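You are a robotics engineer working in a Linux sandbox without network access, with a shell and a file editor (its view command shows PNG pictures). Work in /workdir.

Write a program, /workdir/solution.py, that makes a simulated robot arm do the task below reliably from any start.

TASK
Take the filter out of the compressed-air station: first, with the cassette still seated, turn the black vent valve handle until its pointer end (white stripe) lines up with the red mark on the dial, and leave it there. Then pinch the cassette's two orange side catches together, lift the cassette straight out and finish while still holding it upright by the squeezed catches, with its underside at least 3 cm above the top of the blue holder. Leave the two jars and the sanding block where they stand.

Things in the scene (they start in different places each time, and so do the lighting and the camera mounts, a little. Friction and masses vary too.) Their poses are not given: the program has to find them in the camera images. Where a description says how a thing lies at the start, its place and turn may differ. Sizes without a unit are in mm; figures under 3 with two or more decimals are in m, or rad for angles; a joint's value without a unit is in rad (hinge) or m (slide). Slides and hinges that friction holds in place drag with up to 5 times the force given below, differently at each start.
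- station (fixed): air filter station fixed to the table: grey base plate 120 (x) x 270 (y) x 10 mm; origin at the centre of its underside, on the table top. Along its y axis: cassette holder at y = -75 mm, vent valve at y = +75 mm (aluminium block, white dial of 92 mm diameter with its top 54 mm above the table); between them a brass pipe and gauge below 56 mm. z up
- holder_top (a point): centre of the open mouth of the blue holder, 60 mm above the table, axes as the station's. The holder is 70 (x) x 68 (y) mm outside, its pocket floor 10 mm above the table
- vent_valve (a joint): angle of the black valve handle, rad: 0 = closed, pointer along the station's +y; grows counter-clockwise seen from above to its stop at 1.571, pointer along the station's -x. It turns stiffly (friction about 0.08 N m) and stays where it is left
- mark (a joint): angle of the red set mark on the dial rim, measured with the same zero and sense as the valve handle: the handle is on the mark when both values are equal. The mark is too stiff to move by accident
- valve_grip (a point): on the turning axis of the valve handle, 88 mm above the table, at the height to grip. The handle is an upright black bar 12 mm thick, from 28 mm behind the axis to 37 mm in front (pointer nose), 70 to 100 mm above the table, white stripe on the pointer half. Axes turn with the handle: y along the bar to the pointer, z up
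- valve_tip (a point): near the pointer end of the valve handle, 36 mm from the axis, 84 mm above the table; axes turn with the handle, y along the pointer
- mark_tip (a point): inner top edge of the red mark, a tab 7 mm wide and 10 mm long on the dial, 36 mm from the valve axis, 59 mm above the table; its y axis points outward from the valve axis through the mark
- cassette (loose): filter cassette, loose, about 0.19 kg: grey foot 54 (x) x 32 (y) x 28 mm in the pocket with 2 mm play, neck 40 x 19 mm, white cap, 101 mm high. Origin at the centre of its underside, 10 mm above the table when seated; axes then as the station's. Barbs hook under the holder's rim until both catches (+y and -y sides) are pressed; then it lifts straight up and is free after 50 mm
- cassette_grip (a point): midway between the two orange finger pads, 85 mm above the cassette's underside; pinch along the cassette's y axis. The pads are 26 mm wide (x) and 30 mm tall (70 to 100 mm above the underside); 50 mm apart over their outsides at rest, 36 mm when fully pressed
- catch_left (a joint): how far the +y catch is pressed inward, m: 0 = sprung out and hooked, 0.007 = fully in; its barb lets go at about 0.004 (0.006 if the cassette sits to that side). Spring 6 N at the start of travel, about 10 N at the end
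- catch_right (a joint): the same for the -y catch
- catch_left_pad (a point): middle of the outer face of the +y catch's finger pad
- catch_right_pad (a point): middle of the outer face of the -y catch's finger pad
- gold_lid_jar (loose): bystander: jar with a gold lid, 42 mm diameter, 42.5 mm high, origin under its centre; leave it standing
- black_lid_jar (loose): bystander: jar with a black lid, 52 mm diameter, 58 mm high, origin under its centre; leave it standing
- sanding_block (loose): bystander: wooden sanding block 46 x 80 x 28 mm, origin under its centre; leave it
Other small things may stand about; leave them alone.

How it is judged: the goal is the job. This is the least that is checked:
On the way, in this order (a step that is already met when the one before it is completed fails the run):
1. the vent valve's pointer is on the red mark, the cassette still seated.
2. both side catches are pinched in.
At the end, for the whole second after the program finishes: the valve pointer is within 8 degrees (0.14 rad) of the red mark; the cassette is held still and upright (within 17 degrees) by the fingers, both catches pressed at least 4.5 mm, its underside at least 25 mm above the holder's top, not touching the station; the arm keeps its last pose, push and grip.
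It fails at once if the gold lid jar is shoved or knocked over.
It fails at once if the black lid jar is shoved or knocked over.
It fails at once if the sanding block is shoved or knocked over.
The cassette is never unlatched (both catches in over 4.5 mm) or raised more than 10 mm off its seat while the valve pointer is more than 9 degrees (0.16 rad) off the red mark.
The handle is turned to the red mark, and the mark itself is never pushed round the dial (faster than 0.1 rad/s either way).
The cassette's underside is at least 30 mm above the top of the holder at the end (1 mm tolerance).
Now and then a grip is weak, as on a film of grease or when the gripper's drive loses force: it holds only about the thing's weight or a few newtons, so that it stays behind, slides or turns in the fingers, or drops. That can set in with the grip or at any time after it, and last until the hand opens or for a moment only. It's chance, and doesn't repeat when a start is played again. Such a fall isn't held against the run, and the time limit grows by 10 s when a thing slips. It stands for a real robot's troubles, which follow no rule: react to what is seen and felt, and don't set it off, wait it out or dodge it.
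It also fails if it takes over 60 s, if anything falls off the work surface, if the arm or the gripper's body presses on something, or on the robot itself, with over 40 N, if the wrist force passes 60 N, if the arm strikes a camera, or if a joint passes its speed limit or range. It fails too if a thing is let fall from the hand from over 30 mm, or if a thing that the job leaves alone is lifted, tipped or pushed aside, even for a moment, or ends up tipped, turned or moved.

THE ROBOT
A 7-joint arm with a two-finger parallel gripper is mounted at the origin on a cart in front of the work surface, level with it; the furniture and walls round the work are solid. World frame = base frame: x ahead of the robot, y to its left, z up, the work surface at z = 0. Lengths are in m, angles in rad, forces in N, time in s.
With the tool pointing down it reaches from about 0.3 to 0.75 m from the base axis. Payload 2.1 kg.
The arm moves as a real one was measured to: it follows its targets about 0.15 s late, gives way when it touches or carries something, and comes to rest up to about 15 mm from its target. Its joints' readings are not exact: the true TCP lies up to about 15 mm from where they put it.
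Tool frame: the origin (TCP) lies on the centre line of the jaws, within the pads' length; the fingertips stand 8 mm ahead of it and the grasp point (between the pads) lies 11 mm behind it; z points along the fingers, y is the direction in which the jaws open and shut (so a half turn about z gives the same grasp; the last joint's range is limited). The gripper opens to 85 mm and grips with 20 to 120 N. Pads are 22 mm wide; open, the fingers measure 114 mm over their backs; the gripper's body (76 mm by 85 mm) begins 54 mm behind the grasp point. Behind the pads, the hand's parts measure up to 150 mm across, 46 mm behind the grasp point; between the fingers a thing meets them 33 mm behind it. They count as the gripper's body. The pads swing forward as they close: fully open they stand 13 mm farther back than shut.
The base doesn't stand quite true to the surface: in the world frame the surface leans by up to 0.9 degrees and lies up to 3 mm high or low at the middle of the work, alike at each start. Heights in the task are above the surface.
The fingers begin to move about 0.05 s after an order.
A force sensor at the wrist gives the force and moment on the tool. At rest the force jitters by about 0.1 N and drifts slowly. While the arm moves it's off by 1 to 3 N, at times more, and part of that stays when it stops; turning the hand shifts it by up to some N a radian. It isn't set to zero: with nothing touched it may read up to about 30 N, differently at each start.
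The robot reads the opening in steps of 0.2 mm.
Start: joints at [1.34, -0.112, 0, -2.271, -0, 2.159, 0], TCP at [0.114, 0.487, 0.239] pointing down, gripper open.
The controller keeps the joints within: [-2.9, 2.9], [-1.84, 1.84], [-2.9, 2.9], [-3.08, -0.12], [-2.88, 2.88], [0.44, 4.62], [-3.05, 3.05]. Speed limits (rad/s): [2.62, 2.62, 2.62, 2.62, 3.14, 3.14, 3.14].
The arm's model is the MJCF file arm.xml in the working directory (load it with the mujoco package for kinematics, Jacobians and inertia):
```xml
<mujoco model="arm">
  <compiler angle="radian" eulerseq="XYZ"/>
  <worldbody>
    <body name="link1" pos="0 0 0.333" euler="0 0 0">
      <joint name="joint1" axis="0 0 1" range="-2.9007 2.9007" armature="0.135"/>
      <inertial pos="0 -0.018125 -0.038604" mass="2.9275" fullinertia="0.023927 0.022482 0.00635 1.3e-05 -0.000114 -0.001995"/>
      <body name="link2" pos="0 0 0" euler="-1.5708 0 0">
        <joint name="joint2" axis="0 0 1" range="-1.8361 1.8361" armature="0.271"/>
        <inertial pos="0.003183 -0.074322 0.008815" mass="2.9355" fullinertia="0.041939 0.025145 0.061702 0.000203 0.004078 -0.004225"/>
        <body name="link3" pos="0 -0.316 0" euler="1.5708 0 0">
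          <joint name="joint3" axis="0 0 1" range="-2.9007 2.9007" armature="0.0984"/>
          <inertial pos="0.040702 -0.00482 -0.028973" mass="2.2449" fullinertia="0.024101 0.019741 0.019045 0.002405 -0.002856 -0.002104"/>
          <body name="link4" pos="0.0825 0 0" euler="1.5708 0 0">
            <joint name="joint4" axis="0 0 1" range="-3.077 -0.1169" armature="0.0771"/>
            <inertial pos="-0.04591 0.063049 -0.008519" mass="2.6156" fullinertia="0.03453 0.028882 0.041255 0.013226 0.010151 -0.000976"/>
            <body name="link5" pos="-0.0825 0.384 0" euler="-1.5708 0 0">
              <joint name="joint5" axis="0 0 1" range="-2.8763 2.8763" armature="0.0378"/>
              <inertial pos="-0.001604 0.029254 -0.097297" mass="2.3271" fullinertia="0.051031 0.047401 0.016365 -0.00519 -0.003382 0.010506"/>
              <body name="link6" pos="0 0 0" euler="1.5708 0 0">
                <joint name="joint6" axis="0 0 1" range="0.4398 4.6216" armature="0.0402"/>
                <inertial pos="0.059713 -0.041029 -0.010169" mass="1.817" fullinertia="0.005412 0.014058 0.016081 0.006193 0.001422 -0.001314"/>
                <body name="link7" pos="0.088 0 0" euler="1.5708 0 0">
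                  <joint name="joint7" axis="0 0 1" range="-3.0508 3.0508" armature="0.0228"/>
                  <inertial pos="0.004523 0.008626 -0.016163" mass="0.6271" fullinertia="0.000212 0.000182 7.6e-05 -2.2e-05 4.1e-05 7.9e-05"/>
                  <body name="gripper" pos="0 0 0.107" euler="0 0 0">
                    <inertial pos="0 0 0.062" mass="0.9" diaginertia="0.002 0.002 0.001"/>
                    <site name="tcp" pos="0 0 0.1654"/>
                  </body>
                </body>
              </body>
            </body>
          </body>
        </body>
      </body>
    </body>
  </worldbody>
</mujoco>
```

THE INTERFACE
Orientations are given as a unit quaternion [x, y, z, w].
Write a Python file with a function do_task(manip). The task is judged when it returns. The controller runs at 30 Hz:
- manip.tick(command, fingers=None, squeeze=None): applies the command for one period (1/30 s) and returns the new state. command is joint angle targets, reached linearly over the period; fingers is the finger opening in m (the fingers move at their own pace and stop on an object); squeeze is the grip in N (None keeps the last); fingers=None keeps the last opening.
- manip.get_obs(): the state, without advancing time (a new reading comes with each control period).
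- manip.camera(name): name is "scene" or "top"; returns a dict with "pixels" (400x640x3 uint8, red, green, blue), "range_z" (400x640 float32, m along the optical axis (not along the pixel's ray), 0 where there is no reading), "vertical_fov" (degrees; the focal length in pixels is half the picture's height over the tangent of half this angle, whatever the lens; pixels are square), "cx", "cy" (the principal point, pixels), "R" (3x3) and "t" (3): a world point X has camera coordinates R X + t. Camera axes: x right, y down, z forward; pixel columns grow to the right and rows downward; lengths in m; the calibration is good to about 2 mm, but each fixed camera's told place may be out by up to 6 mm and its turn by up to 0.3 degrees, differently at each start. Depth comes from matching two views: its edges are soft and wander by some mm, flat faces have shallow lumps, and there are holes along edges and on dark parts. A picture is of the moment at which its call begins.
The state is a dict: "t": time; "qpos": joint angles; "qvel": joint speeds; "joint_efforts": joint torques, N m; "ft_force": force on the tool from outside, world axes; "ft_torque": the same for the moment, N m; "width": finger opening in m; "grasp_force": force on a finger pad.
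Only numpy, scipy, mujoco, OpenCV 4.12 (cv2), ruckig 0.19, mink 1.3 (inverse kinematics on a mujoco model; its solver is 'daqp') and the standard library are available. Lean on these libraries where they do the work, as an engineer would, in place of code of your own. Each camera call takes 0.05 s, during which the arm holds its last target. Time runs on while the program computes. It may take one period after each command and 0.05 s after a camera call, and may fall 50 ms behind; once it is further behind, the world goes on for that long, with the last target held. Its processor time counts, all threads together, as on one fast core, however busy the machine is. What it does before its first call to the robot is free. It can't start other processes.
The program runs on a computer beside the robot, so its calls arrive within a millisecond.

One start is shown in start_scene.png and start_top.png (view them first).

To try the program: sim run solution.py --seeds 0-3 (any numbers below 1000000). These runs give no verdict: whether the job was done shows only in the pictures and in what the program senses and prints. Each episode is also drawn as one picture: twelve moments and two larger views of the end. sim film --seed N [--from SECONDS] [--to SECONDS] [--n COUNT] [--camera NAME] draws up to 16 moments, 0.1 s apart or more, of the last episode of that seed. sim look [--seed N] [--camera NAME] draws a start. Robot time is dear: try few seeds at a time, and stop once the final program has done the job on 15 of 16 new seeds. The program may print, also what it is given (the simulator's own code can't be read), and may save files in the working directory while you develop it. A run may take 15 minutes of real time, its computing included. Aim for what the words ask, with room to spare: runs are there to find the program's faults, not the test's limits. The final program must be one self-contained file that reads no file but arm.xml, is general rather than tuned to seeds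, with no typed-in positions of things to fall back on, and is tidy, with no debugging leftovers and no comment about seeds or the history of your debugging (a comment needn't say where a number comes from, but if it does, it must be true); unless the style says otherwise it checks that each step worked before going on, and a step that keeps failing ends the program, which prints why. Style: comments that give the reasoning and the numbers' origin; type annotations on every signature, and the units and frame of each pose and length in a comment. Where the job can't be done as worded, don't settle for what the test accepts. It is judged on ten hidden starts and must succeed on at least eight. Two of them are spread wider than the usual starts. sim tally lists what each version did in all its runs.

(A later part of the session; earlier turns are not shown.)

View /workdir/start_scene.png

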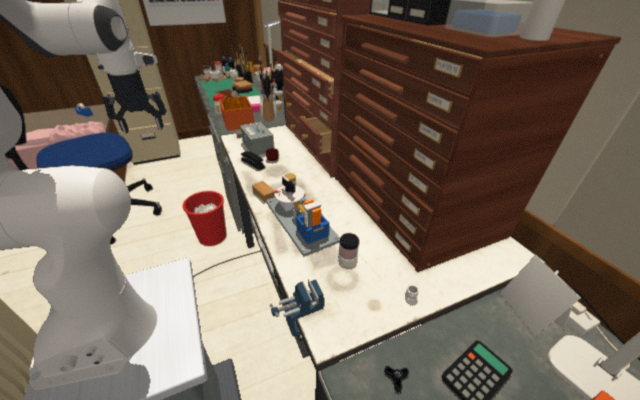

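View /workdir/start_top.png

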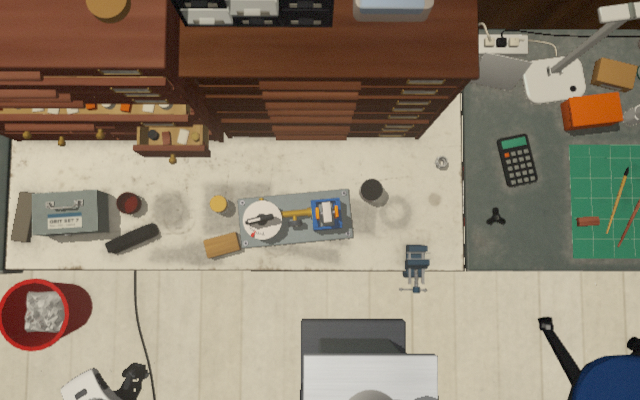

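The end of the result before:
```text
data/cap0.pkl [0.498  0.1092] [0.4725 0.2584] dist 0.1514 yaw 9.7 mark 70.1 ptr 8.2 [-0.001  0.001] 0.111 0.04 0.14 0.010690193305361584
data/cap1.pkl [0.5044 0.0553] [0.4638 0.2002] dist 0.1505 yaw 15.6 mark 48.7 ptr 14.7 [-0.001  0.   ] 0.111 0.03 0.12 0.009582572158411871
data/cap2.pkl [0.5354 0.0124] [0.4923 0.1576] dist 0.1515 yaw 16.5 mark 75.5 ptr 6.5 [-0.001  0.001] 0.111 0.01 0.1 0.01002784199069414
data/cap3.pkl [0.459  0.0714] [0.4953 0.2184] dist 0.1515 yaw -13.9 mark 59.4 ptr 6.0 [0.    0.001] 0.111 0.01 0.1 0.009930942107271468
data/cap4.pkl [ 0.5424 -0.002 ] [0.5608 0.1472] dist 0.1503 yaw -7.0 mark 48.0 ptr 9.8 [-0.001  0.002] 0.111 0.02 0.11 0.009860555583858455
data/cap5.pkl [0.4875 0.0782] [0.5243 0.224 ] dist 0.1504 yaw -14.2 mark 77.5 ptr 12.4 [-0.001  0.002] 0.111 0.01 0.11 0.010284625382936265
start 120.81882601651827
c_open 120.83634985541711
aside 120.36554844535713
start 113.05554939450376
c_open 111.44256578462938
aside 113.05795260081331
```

```bash
cd /workdir; cat > wrap.txt <<'E'

import pickle as _p
_real=do_task
class _Proxy:
    def __init__(s,m): s.m=m; s.shots=[]
    def get_obs(s): return s.m.get_obs()
    def tick(s,*a,**k): return s.m.tick(*a,**k)
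    def camera(s,n):
        c=s.m.camera(n); s.shots.append((n,s.m.get_obs()['t'],c)); return c
_log=[]
_t=Arm.tick
def _tick(s,target,fingers=None):
    _t(s,target,fingers); _log.append(np.r_[s.state['t'],s.target,s.pose(),s.trim,s.force(),s.width,s.state['grasp_force'],s.state['ft_torque'],s.state['qpos']])
Arm.tick=_tick
def _w(n):
    f=getattr(Job,n)
    def g(s,*a,**k):
        r=f(s,*a,**k); print(f"  [{s.arm.state['t']:.1f}] {n} -> {r} off {(s.offset*1000).round(1)} pose {s.arm.pose().round(4)} w {s.arm.width*1000:.1f} F {s.arm.force().round(1)}"); return r
    setattr(Job,n,g)
for _n in ('feel_height','note_handle_line','look_again','descend_around','lift_cassette','put_back'): _w(_n)
_i=Job.__init__
def _init(s,m):
    _i(s,m); print(s.station,s.cassette)
Job.__init__=_init
def do_task(m):
    p=_Proxy(m)
    try: _real(p)
    finally:
        k='%05d'%(abs(p.shots[0][2]['t'][0])*1e7%1e5); print('log',k)
        _p.dump(dict(log=np.array(_log),shots=p.shots),open(f'data/run_{k}.pkl','wb'))
E
cat solution.py wrap.txt > dev.py; sim run dev.py --seeds 0-1
```

```text
seed 0: ran (35.87 s, 0.32 s of it while the program computed)
  peaks (forces smoothed over 0.04 s; joint_speed as a share of its limit): {'wrist_N': 8.71, 'joint_speed': 0.5}
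  printed:
    Station(holder=array([0.53535748, 0.01236917]), axis=array([0.49226187, 0.15755842]), mark=-3.107006113950336) Cassette(xy=array([0.53435748, 0.01336917]), top=0.111, yaw=0.28854016369965896)
      [4.0] feel_height -> None off [0.  0.  8.4] pose [ 0.4973  0.1591  0.1202 -0.3741] w 22.0 F [-0.2  0.9  0.2]
      [6.3] descend_around -> True off [0.  0.  8.4] pose [ 0.4984  0.1598  0.0893 -1.1577] w 64.0 F [0.7 0.3 0.2]
      [7.7] note_handle_line -> None off [6.5 2.8 8.4] pose [ 0.4991  0.1598  0.0942 -1.1642] w 10.7 F [-2.6 -1.3  0.6]
      [10.1] note_handle_line -> None off [7.5 0.4 8.4] pose [0.4981 0.1578 0.094  0.0675] w 10.7 F [-0.2  4.9  6.3]
      [12.7] look_again -> None off [7.5 0.4 8.4] pose [ 0.5011 -0.1125  0.1768  0.083 ] w 45.0 F [ 4.4  7.7 -0.5]
    valve pointer +2.4 degrees from the mark
      [15.6] descend_around -> True off [7.5 0.4 8.4] pose [0.5444 0.0144 0.0928 0.2911] w 85.1 F [ 0.2 -0.2 -0.2]
    lift given up: fingers 27.4 mm open, pull -0 N, raised 0 mm
      [18.0] put_back -> None off [7.5 0.4 8.4] pose [0.5435 0.0128 0.0907 0.2889] w 84.5 F [-1.4  0.3 -4.5]
      [18.0] lift_cassette -> False off [7.5 0.4 8.4] pose [0.5435 0.0128 0.0907 0.2889] w 84.5 F [-1.4  0.3 -4.5]
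      [19.9] look_again -> None off [7.5 0.4 8.4] pose [ 0.5029 -0.1126  0.1756  0.307 ] w 85.1 F [-1.9 -0.1 -5.2]
      [22.8] descend_around -> True off [7.5 0.4 8.4] pose [0.5455 0.0145 0.0923 0.2885] w 85.1 F [0.7 0.9 0.4]
    lift given up: fingers 27.4 mm open, pull -0 N, raised 0 mm
      [25.2] put_back -> None off [7.5 0.4 8.4] pose [0.5454 0.0135 0.0918 0.2884] w 84.5 F [-1.1 -0.5 -2.9]
      [25.2] lift_cassette -> False off [7.5 0.4 8.4] pose [0.5454 0.0135 0.0918 0.2884] w 84.5 F [-1.1 -0.5 -2.9]
      [27.1] look_again -> None off [7.5 0.4 8.4] pose [ 0.5025 -0.1126  0.176   0.3051] w 85.1 F [-0.3  0.8 -3.2]
      [30.1] descend_around -> True off [7.5 0.4 8.4] pose [0.5455 0.0135 0.0922 0.2885] w 85.1 F [0.3 0.9 0.4]
    lift given up: fingers 27.4 mm open, pull -0 N, raised 0 mm
      [32.5] put_back -> None off [7.5 0.4 8.4] pose [0.5454 0.0134 0.0923 0.2884] w 84.5 F [-1.1 -0.2 -2.6]
      [32.5] lift_cassette -> False off [7.5 0.4 8.4] pose [0.5454 0.0134 0.0923 0.2884] w 84.5 F [-1.1 -0.2 -2.6]
      [34.4] look_again -> None off [7.5 0.4 8.4] pose [ 0.5026 -0.1126  0.1759  0.3057] w 85.1 F [-0.3  0.3 -2.2]
    stopped: the cassette does not come out, or does not stay in the fingers
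    log 50359
seed 1: ran (20.56 s, 0.14 s of it while the program computed)
  peaks (forces smoothed over 0.04 s; joint_speed as a share of its limit): {'wrist_N': 12.97, 'joint_speed': 0.5}
  printed:
    Station(holder=array([0.50436664, 0.05527635]), axis=array([0.46377103, 0.2002156 ]), mark=2.694851933619877) Cassette(xy=array([0.50336664, 0.05527635]), top=0.111, yaw=0.2730893918717232)
      [3.9] feel_height -> None off [0.  0.  8.8] pose [ 0.4692  0.2024  0.121  -0.2384] w 22.0 F [ 0.1  0.1 -0.3]
      [6.3] descend_around -> True off [0.  0.  8.8] pose [ 0.4699  0.2031  0.0894 -1.0219] w 64.0 F [-0.  -0.1  0.2]
      [7.6] note_handle_line -> None off [8.7 5.2 8.8] pose [ 0.4731  0.2046  0.095  -1.0336] w 10.6 F [-2.  -0.1  0.3]
      [9.2] note_handle_line -> None off [14.1 -4.5  8.8] pose [ 0.4686  0.1994  0.0948 -0.4019] w 10.6 F [-4.3 -6.2  9.3]
      [11.8] look_again -> None off [14.1 -4.5  8.8] pose [ 0.4977 -0.0672  0.1763 -0.387 ] w 45.0 F [ 0.4 -3.4 -0.1]
    valve pointer +2.1 degrees from the mark
      [14.8] descend_around -> True off [14.1 -4.5  8.8] pose [0.5189 0.0516 0.0912 0.264 ] w 85.1 F [-0.3  0.1  0.1]
    lift given up: fingers 27.2 mm open, pull -0 N, raised 0 mm
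      [17.2] put_back -> None off [14.1 -4.5  8.8] pose [0.5192 0.0494 0.0871 0.2754] w 84.3 F [  0.8   0.9 -10.8]
      [17.2] lift_cassette -> False off [14.1 -4.5  8.8] pose [0.5192 0.0494 0.0871 0.2754] w 84.3 F [  0.8   0.9 -10.8]
      [19.1] look_again -> None off [14.1 -4.5  8.8] pose [ 0.5058 -0.0697  0.1748  0.2911] w 85.1 F [  1.2   0.8 -11. ]
    stopped: the cassette does not stand in or on its holder
    log 80815
seed 0 drawn, picture: /workdir/pics/film_10_0.png
seed 1 drawn, picture: /workdir/pics/film_10_1.png
2 run
```

View /workdir/pics/film_10_0.png

```bash
cd /workdir; cat > pl.py <<'E'
import pickle,sys,numpy as np
np.set_printoptions(linewidth=220,suppress=True,precision=1)
L=pickle.load(open(f'data/run_{sys.argv[1]}.pkl','rb'))['log']
a,b=float(sys.argv[2]),float(sys.argv[3]);n=int(sys.argv[4]) if len(sys.argv)>4 else 2
s=np.array([1e3,1e3,1e3,57.3])
for r in L[(L[:,0]>=a)&(L[:,0]<=b)][::n]:
    print('%.2f'%r[0],'tgt',r[1:5]*s,'pos',r[5:9]*s,'trim',r[9:13]*s,'F',r[13:16],'w %.1f g %.0f'%(r[16]*1e3,r[17]),'T',(r[18:21]*10))
E
python pl.py 50359 2.6 4.0 3; python pl.py 80815 5.8 9.8 3;  python pl.py 50359 15.4 17.6 2; sim film --seed 0 --from 15.5 --to 17.5 --n 6
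```

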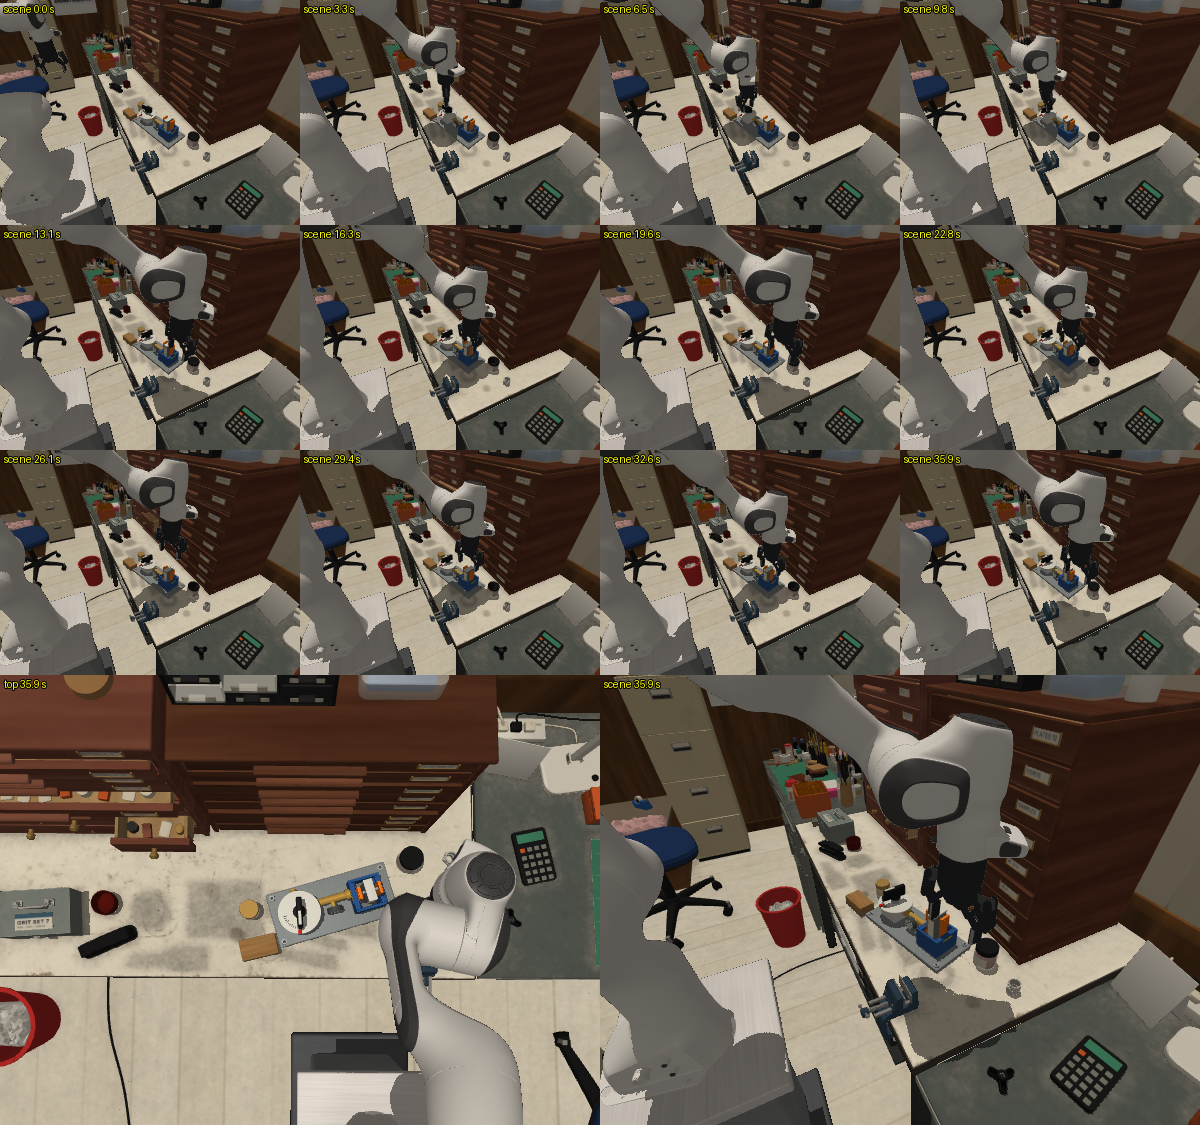

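```text
2.62 tgt [492.3 157.6 133.  -22. ] pos [484.4 156.8 137.8 -23.4] trim [-3.3 -3.3  2.7  0.8] F [ 11.9   3.7 -23.8] w 22.0 g 0 T [ 0.1 -3.8 -0.7]
2.72 tgt [492.3 157.6 133.  -22. ] pos [483.8 154.6 134.7 -22.7] trim [-0.2 -2.7  1.6  1.2] F [ 12.    4.3 -24.1] w 22.0 g 0 T [-0.  -3.8 -0.7]
2.82 tgt [492.3 157.6 133.  -22. ] pos [485.5 154.2 134.3 -22.1] trim [ 2.6 -1.5  1.1  1.5] F [ 12.6   4.  -23. ] w 22.0 g 0 T [ 0.1 -4.2 -0.8]
2.92 tgt [492.3 157.6 132.7 -22. ] pos [486.9 154.7 134.1 -21.8] trim [ 4.9 -0.4  0.6  1.5] F [ 0.3  0.5 -0.3] w 22.0 g 0 T [ 0.  -4.1 -0.8]
3.02 tgt [492.3 157.6 130.1 -22. ] pos [488.8 155.3 133.9 -21.6] trim [6.6 0.6 0.2 1.4] F [-0.3 -0.   0.3] w 22.0 g 0 T [ 0.3 -4.1 -0.8]
3.12 tgt [492.3 157.6 127.1 -22. ] pos [491.  156.  132.8 -21.6] trim [ 7.6  1.3 -0.2  1.2] F [ 0.5  0.7 -0.1] w 22.0 g 0 T [ 0.2 -4.2 -0.7]
3.22 tgt [492.3 157.6 124.1 -22. ] pos [492.5 156.4 129.6 -21.6] trim [ 7.9  1.8 -0.8  1.1] F [0.  0.1 0.5] w 22.0 g 0 T [ 0.2 -4.3 -0.8]
3.32 tgt [492.3 157.6 121.1 -22. ] pos [493.2 156.8 125.1 -21.5] trim [ 7.7  2.2 -1.2  1. ] F [ 0.4 -0.1 -0.2] w 22.0 g 0 T [ 0.3 -4.1 -0.7]
3.42 tgt [492.3 157.6 118.1 -22. ] pos [493.5 157.2 120.7 -21.5] trim [ 7.3  2.4 -1.   0.8] F [-0.5  0.5 -0.1] w 22.0 g 0 T [ 0.2 -4.1 -0.7]
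3.52 tgt [492.3 157.6 115.1 -22. ] pos [493.6 157.5 117.2 -21.5] trim [ 6.8  2.5 -0.4  0.6] F [ 0.1  1.  -0.6] w 22.0 g 0 T [ 0.4 -4.1 -0.7]
3.62 tgt [492.3 157.6 116.7 -21.5] pos [494.  157.8 116.5 -21.5] trim [ 6.3  2.5 -0.  -0. ] F [-2.4 -0.6  4.5] w 22.0 g 3 T [-1.9  2.3 -0.5]
3.72 tgt [492.3 157.6 120.4 -21.5] pos [494.  157.8 116.5 -21.5] trim [ 5.7  2.4 -0.1 -0. ] F [-2.2 -0.5  4.3] w 22.0 g 2 T [-3.1  1.9 -0.4]
3.82 tgt [492.3 157.6 126.1 -21.5] pos [494.1 157.8 116.7 -21.5] trim [ 5.   2.3  0.  -0. ] F [-1.  -0.3  1. ] w 22.0 g 1 T [-1.9 -0.8 -0.5]
3.92 tgt [492.3 157.6 128.4 -21.5] pos [495.6 158.5 118.1 -21.4] trim [ 4.2  2.2  1.3 -0. ] F [ 0.1  0.8 -1.1] w 22.0 g 0 T [ 0.3 -4.  -0.7]
5.83 tgt [463.8 200.2  94.8 -59.2] pos [459.  198.4 106.2 -58.9] trim [ 6.6  2.7 -2.7  1.8] F [-0.5 -0.5 -0.4] w 64.0 g 0 T [ 1.  -0.6 -1.2]
5.92 tgt [463.8 200.2  93.8 -59.2] pos [460.7 199.1  95.5 -58.6] trim [ 8.2  3.3 -3.3  1.6] F [-0.9 -0.1 -1.5] w 64.0 g 0 T [ 1.  -0.6 -1.3]
6.03 tgt [463.8 200.2  93.8 -59.2] pos [463.3 200.2  88.4 -58.6] trim [ 9.   3.6 -2.5  1.4] F [ 0.1 -0.8 -1.2] w 64.0 g 0 T [ 1.  -0.8 -1.2]
6.12 tgt [463.8 200.2  93.8 -59.2] pos [466.3 201.5  86.9 -58.6] trim [ 8.8  3.4 -0.2  1.2] F [ 0.1 -0.3 -1. ] w 64.0 g 0 T [ 1.1 -0.9 -1.3]
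6.22 tgt [463.8 200.2  93.8 -59.2] pos [469.2 202.8  88.9 -58.6] trim [7.5 2.8 2.  1. ] F [-0.2 -0.   0.1] w 64.0 g 0 T [ 1.  -0.7 -1.3]
6.33 tgt [466.6 201.5  93.8 -59.2] pos [470.6 203.4  90.  -58.6] trim [0.  0.  3.6 0.8] F [-0.2 -0.4 -0.4] w 64.0 g 0 T [ 1.1 -0.9 -1.3]
6.42 tgt [468.9 202.6  93.8 -59.2] pos [470.6 203.4  90.6 -58.6] trim [0.  0.  4.9 0.5] F [-0.4 -0.4 -0.5] w 58.9 g 0 T [ 0.9 -0.3 -1.3]
6.53 tgt [470.  203.1  93.8 -59.2] pos [471.1 203.6  91.9 -58.6] trim [0.  0.  5.9 0.3] F [ 0.1 -0.9 -0.5] w 52.8 g 0 T [ 1.  -0.5 -1.2]
6.62 tgt [470.8 203.5  93.8 -59.2] pos [471.7 203.9  93.2 -58.6] trim [0.  0.  6.4 0.1] F [ 0.3 -0.5 -0.3] w 46.8 g 0 T [ 0.9 -0.6 -1.2]
6.72 tgt [471.4 203.7  93.8 -59.2] pos [472.1 204.1  94.2 -58.6] trim [ 0.   0.   6.5 -0.1] F [-0.1 -0.9  0. ] w 40.9 g 0 T [ 0.9 -0.5 -1.2]
6.83 tgt [471.9 203.9  93.8 -59.2] pos [472.2 204.1  94.5 -58.6] trim [ 0.   0.   6.3 -0.3] F [-0.1 -0.5 -0.1] w 34.9 g 0 T [ 0.9 -0.6 -1.2]
6.92 tgt [472.1 204.   93.8 -59.2] pos [472.2 204.1  94.5 -58.6] trim [ 0.   0.   6.  -0.6] F [-0.  -0.5 -0.4] w 28.9 g 0 T [ 1.  -0.6 -1.3]
7.03 tgt [472.2 204.1  93.8 -59.2] pos [472.2 204.1  94.5 -58.6] trim [ 0.   0.   5.8 -0.8] F [-0.1 -0.5 -0.3] w 22.8 g 0 T [ 0.9 -0.6 -1.2]
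7.12 tgt [472.2 204.1  93.8 -59.2] pos [472.3 204.1  94.5 -58.6] trim [ 0.   0.   5.5 -1. ] F [-0.  -0.5 -0.1] w 16.8 g 0 T [ 1.  -0.6 -1.3]
7.22 tgt [472.3 204.1  93.8 -59.2] pos [473.1 204.5  94.9 -58.8] trim [ 0.   0.   5.2 -1.2] F [-0.5  0.4 -1.3] w 11.3 g 36 T [ 4.7 -0.3 -4.5]
7.33 tgt [472.8 204.4  93.8 -59.2] pos [473.1 204.6  95.  -59.2] trim [ 0.   0.   4.8 -1.2] F [-2.1 -0.3  0.7] w 10.6 g 69 T [ 3.5  2.1 -1.9]
7.42 tgt [473.  204.5  93.8 -59.2] pos [473.1 204.6  95.  -59.2] trim [ 0.   0.   4.4 -1.2] F [-2.2 -0.3  0.2] w 10.6 g 69 T [ 3.5  2.1 -1.6]
7.53 tgt [473.1 204.6  93.8 -59.2] pos [473.1 204.6  95.  -59.2] trim [ 0.   0.   3.9 -1.2] F [-2.2 -0.2  0.2] w 10.6 g 69 T [ 3.7  2.2 -1.7]
7.62 tgt [473.1 204.6  93.8 -59.2] pos [473.1 204.6  95.  -59.2] trim [ 0.   0.   3.5 -1.2] F [-2.  -0.1  0.3] w 10.6 g 69 T [ 3.6  2.2 -1.6]
7.72 tgt [473.1 204.6  93.8 -58.9] pos [473.1 204.6  95.  -59.2] trim [ 0.   0.   3.  -1.2] F [-2.  -0.2  0.2] w 10.6 g 69 T [ 3.6  2.2 -1.6]
7.83 tgt [473.1 204.6  93.8 -57.3] pos [473.1 204.6  95.  -59.2] trim [ 0.   0.   2.6 -1.1] F [-2.  -0.2  0.4] w 10.6 g 69 T [ 3.5  2.1 -1.7]
7.92 tgt [473.1 204.6  93.8 -53.6] pos [473.1 204.6  95.  -59.2] trim [ 0.   0.   2.2 -1. ] F [-1.7 -1.3  0.2] w 10.6 g 69 T [ 0.9  0.8 -2.2]
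8.03 tgt [473.1 204.6  93.8 -49.1] pos [473.  204.6  94.9 -58.1] trim [ 0.   0.   1.7 -0.4] F [-4.4 -2.2  4.2] w 10.6 g 70 T [-3.9  8.7 -4.9]
8.12 tgt [473.  204.6  93.8 -44.5] pos [472.6 204.4  94.9 -54.8] trim [0.  0.  1.3 0.9] F [-5.2 -5.6  7.6] w 10.6 g 71 T [-11.   11.9  -5.1]
8.22 tgt [472.6 204.4  93.8 -39.9] pos [471.9 203.8  94.9 -50.1] trim [0.  0.  0.9 2.4] F [-6.9 -5.9  7.7] w 10.6 g 71 T [-11.7  13.7  -5.3]
8.32 tgt [472.  203.9  93.8 -35.3] pos [471.1 203.1  94.9 -44.5] trim [0.  0.  0.5 3.8] F [-7.6 -6.8  8.5] w 10.6 g 71 T [-12.6  14.6  -5.5]
8.43 tgt [471.3 203.3  93.8 -30.8] pos [470.3 202.3  94.9 -38.7] trim [0.  0.  0.1 4.7] F [-6.7 -7.9  8.8] w 10.6 g 71 T [-13.   13.6  -5.7]
8.53 tgt [470.6 202.5  93.8 -27.3] pos [469.7 201.4  94.9 -33.1] trim [ 0.   0.  -0.3  5.3] F [-6.8 -8.4  8.3] w 10.6 g 71 T [-13.6  12.9  -5.6]
8.62 tgt [469.9 201.6  93.8 -25.8] pos [469.1 200.5  94.8 -28.1] trim [ 0.   0.  -0.7  5.4] F [-5.7 -8.   8.7] w 10.6 g 71 T [-13.3  11.3  -5.6]
8.72 tgt [469.4 200.8  93.8 -25.6] pos [468.8 199.9  94.8 -24.7] trim [ 0.   0.  -1.   5.3] F [-5.1 -8.6  8.3] w 10.6 g 71 T [-12.3   9.6  -5.5]
8.82 tgt [469.  200.2  93.8 -25.6] pos [468.7 199.6  94.8 -23.2] trim [ 0.   0.  -1.4  4.6] F [-4.6 -8.5  8.5] w 10.6 g 71 T [-11.3   7.8  -5.5]
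8.93 tgt [468.8 199.8  93.8 -25.6] pos [468.6 199.5  94.8 -22.9] trim [ 0.   0.  -1.8  3.7] F [-4.5 -7.9  8.7] w 10.6 g 71 T [-10.3   6.8  -5.4]
9.03 tgt [468.7 199.6  93.8 -25.6] pos [468.6 199.4  94.8 -22.9] trim [ 0.   0.  -2.2  2.7] F [-4.3 -7.2  8.9] w 10.6 g 71 T [-8.4  6.8 -5.4]
9.12 tgt [468.6 199.5  93.8 -25.6] pos [468.6 199.4  94.8 -22.9] trim [ 0.   0.  -2.5  1.8] F [-4.7 -6.5  9.1] w 10.6 g 71 T [-6.6  7.2 -5.3]
9.22 tgt [468.6 199.4  93.8 -25.6] pos [468.6 199.4  94.8 -23. ] trim [ 0.   0.  -2.9  0.8] F [-4.3 -6.2  9.3] w 10.6 g 71 T [-5.7  6.8 -4. ]
9.32 tgt [468.6 199.4  94.8 -23. ] pos [468.  199.1  94.1 -23.3] trim [0. 0. 0. 0.] F [-0.1 -3.2 -0.1] w 16.5 g 0 T [ 1.  -0.  -1.9]
9.43 tgt [468.6 199.4  94.8 -23. ] pos [467.6 199.   93.2 -23.3] trim [0.3 0.2 0.4 0.1] F [ 0.2 -3.4 -0.4] w 31.4 g 0 T [ 0.6  0.2 -1.9]
9.53 tgt [468.6 199.4  94.8 -23. ] pos [467.6 199.   93.2 -23.3] trim [0.7 0.3 1.  0.2] F [ 0.4 -3.7 -0. ] w 44.5 g 0 T [ 0.5 -0.  -2. ]
9.62 tgt [468.6 199.4  95.8 -23. ] pos [467.6 199.   93.2 -23.3] trim [1.1 0.5 1.5 0.3] F [ 0.3 -3.7 -0. ] w 45.0 g 0 T [ 0.4  0.2 -2. ]
9.72 tgt [468.6 199.4 102.6 -23. ] pos [467.6 199.   93.2 -23.3] trim [1.5 0.7 2.1 0.4] F [ 0.3 -3.6 -0.2] w 45.0 g 0 T [ 0.5  0.3 -1.9]
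15.40 tgt [541.9  13.8  93.4  16.5] pos [542.6  14.9  92.2  16.7] trim [ 7.7 -1.5  1.   0.7] F [-0.2  0.1 -0.8] w 85.1 g 0 T [ 0.9 -5.1 -1.4]
15.47 tgt [541.9  13.8  93.4  16.5] pos [543.1  14.9  91.9  16.7] trim [ 7.5 -1.8  1.3  0.7] F [-0.2  0.2 -0.8] w 85.1 g 0 T [ 0.9 -5.2 -1.4]
15.53 tgt [541.9  13.8  93.4  16.5] pos [543.8  14.7  92.3  16.7] trim [ 7.1 -2.   1.6  0.6] F [-0.2  0.  -0.6] w 85.1 g 0 T [ 0.9 -5.2 -1.3]
15.60 tgt [541.9  13.8  93.4  16.5] pos [544.4  14.4  92.8  16.7] trim [ 6.6 -2.2  1.9  0.6] F [ 0.2 -0.2 -0.2] w 85.1 g 0 T [ 0.9 -5.3 -1.4]
15.67 tgt [543.   14.   93.4  16.5] pos [544.6  14.1  92.9  16.6] trim [0.  0.  2.  0.6] F [ 0.5  0.2 -0.5] w 85.1 g 0 T [ 0.9 -5.2 -1.4]
15.73 tgt [543.7  14.   93.4  16.5] pos [544.5  14.   92.8  16.6] trim [0.  0.  2.1 0.5] F [ 0.5  0.6 -0.3] w 82.0 g 0 T [ 1.2 -5.2 -1.4]
15.80 tgt [544.   14.   93.4  16.5] pos [544.2  14.   92.6  16.6] trim [0.  0.  2.3 0.5] F [ 0.1  0.3 -0.8] w 78.0 g 0 T [ 0.9 -5.  -1.4]
15.87 tgt [544.1  14.   93.4  16.5] pos [544.2  14.   92.6  16.6] trim [0.  0.  2.5 0.5] F [-0.   0.2 -0.6] w 73.9 g 0 T [ 0.8 -5.1 -1.4]
15.93 tgt [544.1  14.   93.4  16.5] pos [544.2  14.   92.6  16.6] trim [0.  0.  2.7 0.5] F [ 0.1  0.5 -0.5] w 69.9 g 0 T [ 1.  -5.2 -1.4]
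16.00 tgt [544.1  14.   93.4  16.5] pos [544.2  14.   92.6  16.6] trim [0.  0.  2.9 0.4] F [ 0.1  0.7 -0.5] w 65.9 g 0 T [ 1.1 -5.3 -1.4]
16.07 tgt [544.2  14.   93.4  16.5] pos [544.2  14.   92.6  16.6] trim [0.  0.  3.1 0.4] F [ 0.2  0.5 -0.7] w 62.0 g 0 T [ 1.1 -5.3 -1.3]
16.13 tgt [544.2  14.   93.4  16.5] pos [544.2  14.   92.6  16.6] trim [0.  0.  3.3 0.4] F [-0.   0.4 -0.6] w 58.0 g 0 T [ 1.  -5.2 -1.4]
16.20 tgt [544.2  14.   93.4  16.5] pos [544.2  14.   92.6  16.6] trim [0.  0.  3.5 0.4] F [ 0.5 -0.8  0.1] w 54.0 g 1 T [-2.6 -6.9 -1.2]
16.27 tgt [544.2  14.   93.4  16.5] pos [544.4  13.5  92.9  16.6] trim [0.  0.  3.6 0.3] F [ 0.9 -5.2  3.9] w 50.0 g 3 T [-16.4  -7.   -1. ]
16.33 tgt [544.3  13.6  93.4  16.5] pos [544.8  12.6  93.6  16.5] trim [0.  0.  3.7 0.3] F [-1.6 -0.2  5.6] w 46.1 g 7 T [ 0.7 -0.2 -1.4]
16.40 tgt [544.6  13.2  93.4  16.5] pos [545.   12.8  94.3  16.6] trim [0.  0.  3.6 0.3] F [-2.  -0.3  5.6] w 42.1 g 8 T [-0.  -0.  -1.4]
16.47 tgt [544.8  13.   93.4  16.5] pos [545.3  12.8  94.8  16.6] trim [0.  0.  3.4 0.3] F [-1.6 -0.1  5.1] w 38.1 g 9 T [-0.2  0.2 -1.3]
16.53 tgt [545.   12.9  93.4  16.5] pos [545.5  12.8  95.2  16.6] trim [0.  0.  3.  0.3] F [-3.4  1.2 13.5] w 34.3 g 17 T [ 4.1  6.2 -1.4]
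16.60 tgt [545.3  12.9  93.4  16.5] pos [546.2  12.8  96.6  16.6] trim [0.  0.  2.5 0.3] F [-0.4  0.4  3.7] w 28.3 g 64 T [ 1.6 -2.2 -1.4]
16.67 tgt [545.7  12.9  93.4  16.5] pos [546.2  12.9  96.9  16.6] trim [0.  0.  1.7 0.3] F [1.3 0.4 2.4] w 27.4 g 71 T [ 0.1 -7.  -1.2]
16.73 tgt [545.9  12.9  93.4  16.5] pos [546.3  12.8  96.9  16.6] trim [0.  0.  0.9 0.3] F [0.7 0.5 2.8] w 27.4 g 71 T [ 0.5 -6.7 -1.2]
16.80 tgt [546.1  12.9  93.4  16.5] pos [546.3  12.9  96.9  16.6] trim [0.  0.  0.  0.3] F [0.9 0.4 2.6] w 27.4 g 71 T [ 0.6 -6.8 -1.3]
16.87 tgt [546.2  12.9  93.4  16.5] pos [546.3  12.8  96.9  16.6] trim [ 0.   0.  -0.8  0.3] F [0.9 0.4 2.6] w 27.4 g 71 T [ 0.7 -6.8 -1.3]
16.93 tgt [546.2  12.9  93.4  16.5] pos [546.2  12.9  96.9  16.6] trim [ 0.   0.  -1.7  0.3] F [1.1 0.3 3.3] w 27.4 g 71 T [ 0.9 -7.  -1.3]
17.00 tgt [546.2  12.9  93.4  16.5] pos [546.2  12.9  96.9  16.6] trim [-0.  -0.  -2.5  0.3] F [0.  0.  0.7] w 27.4 g 72 T [ 1.  -7.2 -1.3]
17.07 tgt [546.2  12.9  93.4  16.5] pos [546.2  12.9  96.8  16.6] trim [-0.  -0.  -3.4  0.3] F [ 0.1 -0.1  0.1] w 27.4 g 72 T [ 1.3 -7.5 -1.4]
17.13 tgt [546.2  12.9  94.3  16.5] pos [546.2  12.8  96.8  16.6] trim [-0.1 -0.  -4.2  0.3] F [0.1 0.1 0.9] w 27.4 g 72 T [ 1.5 -7.4 -1.3]
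17.20 tgt [546.2  12.9  96.   16.5] pos [546.2  12.9  96.8  16.6] trim [-0.1 -0.  -5.   0.3] F [0.1 0.  1.2] w 27.4 g 72 T [ 1.7 -7.2 -1.4]
17.27 tgt [546.2  12.9  96.9  16.6] pos [546.2  12.8  96.8  16.6] trim [-0.1 -0.  -5.8  0.3] F [0.  0.2 1.1] w 27.4 g 72 T [ 1.7 -7.  -1.4]
17.33 tgt [546.2  12.9  96.9  16.6] pos [546.2  12.9  96.8  16.6] trim [-0.1 -0.  -6.3  0.3] F [-0.   0.2  1.1] w 27.4 g 72 T [ 1.5 -7.  -1.4]
17.40 tgt [546.2  12.9  96.9  16.6] pos [546.3  12.9  96.8  16.6] trim [-0.1 -0.  -6.4  0.3] F [-0.1  0.1  1.2] w 27.4 g 72 T [ 1.6 -7.1 -1.4]
17.47 tgt [546.2  12.9  96.9  16.6] pos [546.2  12.9  96.8  16.6] trim [-0.1 -0.  -6.4  0.3] F [ 0.1 -0.   1.1] w 27.4 g 72 T [ 1.6 -7.  -1.4]
17.53 tgt [546.2  12.9  96.9  16.6] pos [546.2  12.9  96.8  16.6] trim [-0.1 -0.  -6.3  0.3] F [0.1 0.1 0.9] w 27.4 g 72 T [ 1.6 -7.  -1.5]
17.60 tgt [546.2  12.9  96.9  16.6] pos [545.4  12.8  95.8  16.6] trim [-0.1 -0.  -6.3  0.3] F [-1.4  0.2 -6.1] w 33.4 g 23 T [ 0.8 -4.9 -1.3]
picture: /workdir/pics/part_0_0.png
```

```bash
cd /workdir; cat > idn.py <<'E'
import pickle,numpy as np,mujoco
np.set_printoptions(linewidth=200,suppress=True,precision=4)
m=mujoco.MjModel.from_xml_path('arm.xml');d=mujoco.MjData(m)
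rows=[]
for k in (0,1):
    L=pickle.load(open(f'data/p1_{k}.pkl','rb'))['log']
    for i in range(1,len(L)-1):
        a,b,c=L[i-1:i+2]
        if c['t']-a['t']>.07: continue
        d.qpos[:]=b['qpos'];d.qvel[:]=b['qvel'];mujoco.mj_forward(m,d)
        acc=(c['qvel']-a['qvel'])*15;Ma=np.zeros(7);mujoco.mj_mulM(m,d,Ma,acc)
        rows.append((b['cmd']-b['qpos'],b['qvel'],acc,b['joint_efforts']-d.qfrc_bias,Ma))
E,V,A,T,MA=map(np.array,zip(*rows))
for j in range(7):
    s=abs(V[:,j])>.01
    if s.sum()<10: print(j,'static');continue
    X=np.c_[V[s,j],np.sign(V[s,j]),MA[s,j],np.ones(s.sum())]
    w=np.linalg.lstsq(X,E[s,j],rcond=None)[0];print(j,s.sum(),w,np.std(X@w-E[s,j]))
L=pickle.load(open(f'data/p1_0.pkl','rb'))['log']
for r in L[:110:3]: print('%.2f'%r['t'],r['target'],(r['pose']-r['target']),(r['cmd']-r['qpos']))
E
python idn.py
```

```text
0 257 [ 0.1437  0.0065  0.0069 -0.0065] 0.004017919129788219
1 239 [ 0.1663  0.0146  0.012  -0.0105] 0.01077044326561364
2 51 [ 0.0122 -0.0023  0.005   0.0186] 0.0018026784543237568
3 220 [ 0.2003  0.0086  0.0122 -0.0036] 0.014727706577352636
4 static
5 142 [ 0.1242  0.0216 -0.0806  0.0025] 0.014244387027197658
6 466 [0.1771 0.0288 0.5045 0.0054] 0.008523357244694045
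0.28 [0.1144 0.4867 0.2379 1.34  ] [-0.      0.      0.      0.0001] [-0.     -0.002  -0.     -0.0029 -0.      0.0037  0.    ]
0.38 [0.1163 0.4851 0.2376 1.3337] [-0.002   0.0016  0.0002  0.0064] [-0.0045 -0.0051 -0.0001 -0.0069 -0.      0.0047  0.0018]
0.48 [0.1246 0.4783 0.2368 1.3068] [-0.0102  0.0083  0.0007  0.0331] [-0.0239 -0.0179 -0.     -0.0229  0.      0.0086  0.0092]
0.58 [0.1409 0.4649 0.235  1.2541] [-0.0235  0.0195  0.001   0.0791] [-0.0567 -0.0407  0.0001 -0.0497 -0.      0.0158  0.0225]
0.68 [0.165  0.4451 0.2324 1.176 ] [-0.0352  0.0318 -0.0001  0.1291] [-0.0912 -0.0684  0.002  -0.0786 -0.      0.0255  0.0399]
0.78 [0.1941 0.4212 0.2293 1.0815] [-0.041   0.04   -0.0014  0.1677] [-0.1185 -0.086   0.0075 -0.0954 -0.      0.0358  0.0566]
0.88 [0.2241 0.3965 0.2261 0.9843] [-0.0402  0.0411 -0.0015  0.1848] [-0.1308 -0.0845  0.0148 -0.0941 -0.      0.0455  0.0686]
0.98 [0.2541 0.3719 0.2228 0.887 ] [-0.0379  0.0381 -0.0002  0.1897] [-0.1338 -0.0679  0.0209 -0.0797 -0.      0.0518  0.0764]
1.08 [0.2841 0.3472 0.2196 0.7898] [-0.0376  0.0352  0.0013  0.1913] [-0.1353 -0.0441  0.0236 -0.0582 -0.      0.0518  0.0791]
1.18 [0.3141 0.3226 0.2164 0.6926] [-0.0394  0.0337  0.0024  0.1926] [-0.1377 -0.0189  0.0243 -0.0341 -0.      0.0483  0.0784]
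1.28 [0.3441 0.2979 0.2132 0.5953] [-0.0413  0.033   0.0031  0.1933] [-0.1388  0.0046  0.0245 -0.0107  0.      0.0432  0.0784]
1.38 [0.3741 0.2733 0.21   0.4981] [-0.0431  0.0317  0.0046  0.1936] [-0.1365  0.0313  0.0248  0.0146 -0.      0.0381  0.0812]
1.48 [0.4039 0.2488 0.2068 0.4014] [-0.0454  0.0296  0.0056  0.193 ] [-0.1312  0.0602  0.0249  0.0457  0.      0.0271  0.0862]
1.58 [0.4308 0.2267 0.2039 0.3143] [-0.0452  0.0253  0.0055  0.1831] [-0.1177  0.0812  0.025   0.0724 -0.      0.0138  0.0899]
1.68 [0.4505 0.2105 0.2017 0.2504] [-0.0379  0.0175  0.0053  0.1546] [-0.0913  0.0824  0.025   0.0782 -0.      0.0041  0.088 ]
1.78 [0.4622 0.2009 0.2005 0.2124] [-0.0259  0.0076  0.004   0.1145] [-0.0598  0.0646  0.025   0.0638  0.      0.0001  0.0794]
1.88 [0.4664 0.1974 0.2    0.1988] [-0.0132 -0.0012  0.0012  0.0719] [-0.0325  0.0361  0.025   0.0387 -0.     -0.0003  0.0643]
1.98 [0.4668 0.1971 0.2    0.1976] [-0.0046 -0.0054 -0.0019  0.0412] [-0.0178  0.0113  0.0245  0.0174 -0.     -0.0003  0.0479]
2.08 [0.4668 0.1971 0.2    0.1976] [-0.0022 -0.0039 -0.0035  0.0287] [-0.0154  0.      0.0211  0.008  -0.     -0.0003  0.0343]
2.18 [0.4668 0.1971 0.2    0.1976] [-0.0028 -0.0013 -0.0035  0.0248] [-0.0154 -0.0012  0.0157  0.0067 -0.     -0.0003  0.0251]
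2.28 [0.4668 0.1971 0.2    0.1976] [-0.003  -0.0004 -0.0033  0.0232] [-0.0154 -0.0012  0.0139  0.0062 -0.     -0.0003  0.0217]
2.38 [0.4668 0.1971 0.2    0.1976] [-0.0029 -0.0006 -0.0033  0.0225] [-0.0149 -0.0012  0.0139  0.0062 -0.     -0.0003  0.0215]
2.48 [0.4668 0.1971 0.2    0.1976] [-0.0028 -0.0007 -0.0033  0.0221] [-0.0145 -0.0012  0.0139  0.0062 -0.     -0.0003  0.0215]
2.58 [0.4668 0.1971 0.2    0.1976] [-0.0028 -0.0008 -0.0033  0.0221] [-0.0145 -0.0012  0.0139  0.0062 -0.     -0.0003  0.0215]
2.68 [0.4668 0.1971 0.2    0.1976] [-0.0028 -0.0008 -0.0033  0.0221] [-0.0145 -0.0012  0.0139  0.0062 -0.     -0.0003  0.0215]
3.03 [0.4668 0.1971 0.1992 0.1976] [-0.0028 -0.0008 -0.0024  0.0221] [-0.0145  0.      0.0139  0.0053 -0.      0.0018  0.0215]
3.13 [0.4668 0.1971 0.1934 0.1976] [-0.0028 -0.0008  0.0033  0.0221] [-0.0145  0.0086  0.0139 -0.001  -0.      0.0167  0.0214]
3.23 [0.4668 0.1971 0.1811 0.1976] [-0.003  -0.0008  0.015   0.022 ] [-0.0145  0.0264  0.0139 -0.0136 -0.      0.0482  0.0214]
3.33 [0.4668 0.1971 0.1668 0.1976] [-0.0038 -0.0012  0.024   0.022 ] [-0.0145  0.0411  0.0139 -0.0234  0.      0.0781  0.0214]
3.43 [0.4668 0.1971 0.1553 0.1976] [-0.0046 -0.0016  0.0223  0.022 ] [-0.0145  0.0408  0.0139 -0.0202 -0.      0.0781  0.0214]
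3.53 [0.4668 0.1971 0.1505 0.1976] [-0.005  -0.0019  0.0106  0.0219] [-0.0145  0.0212  0.0139 -0.0106 -0.      0.0525  0.0214]
3.63 [0.4668 0.1971 0.15   0.1976] [-0.0044 -0.0016 -0.0011  0.022 ] [-0.0145 -0.0029  0.0139 -0.0064 -0.      0.0267  0.0214]
3.73 [0.4668 0.1971 0.15   0.1976] [-0.0033 -0.0012 -0.0055  0.022 ] [-0.0145 -0.0135  0.0139 -0.0065 -0.      0.0154  0.0214]
3.83 [0.4668 0.1971 0.15   0.1976] [-0.0028 -0.001  -0.0051  0.022 ] [-0.0145 -0.0131  0.0139 -0.0065 -0.      0.0137  0.0214]
3.93 [0.4668 0.1971 0.15   0.1976] [-0.0026 -0.0009 -0.0048  0.022 ] [-0.0145 -0.0125  0.0139 -0.0065 -0.      0.0134  0.0214]
4.03 [0.4668 0.1971 0.15   0.1976] [-0.0026 -0.0009 -0.0048  0.022 ] [-0.0145 -0.0124  0.0139 -0.0065 -0.      0.0134  0.0214]
4.13 [0.4668 0.1971 0.15   0.1976] [-0.0026 -0.0009 -0.0048  0.022 ] [-0.0145 -0.0124  0.0139 -0.0065 -0.      0.0133  0.0214]
```

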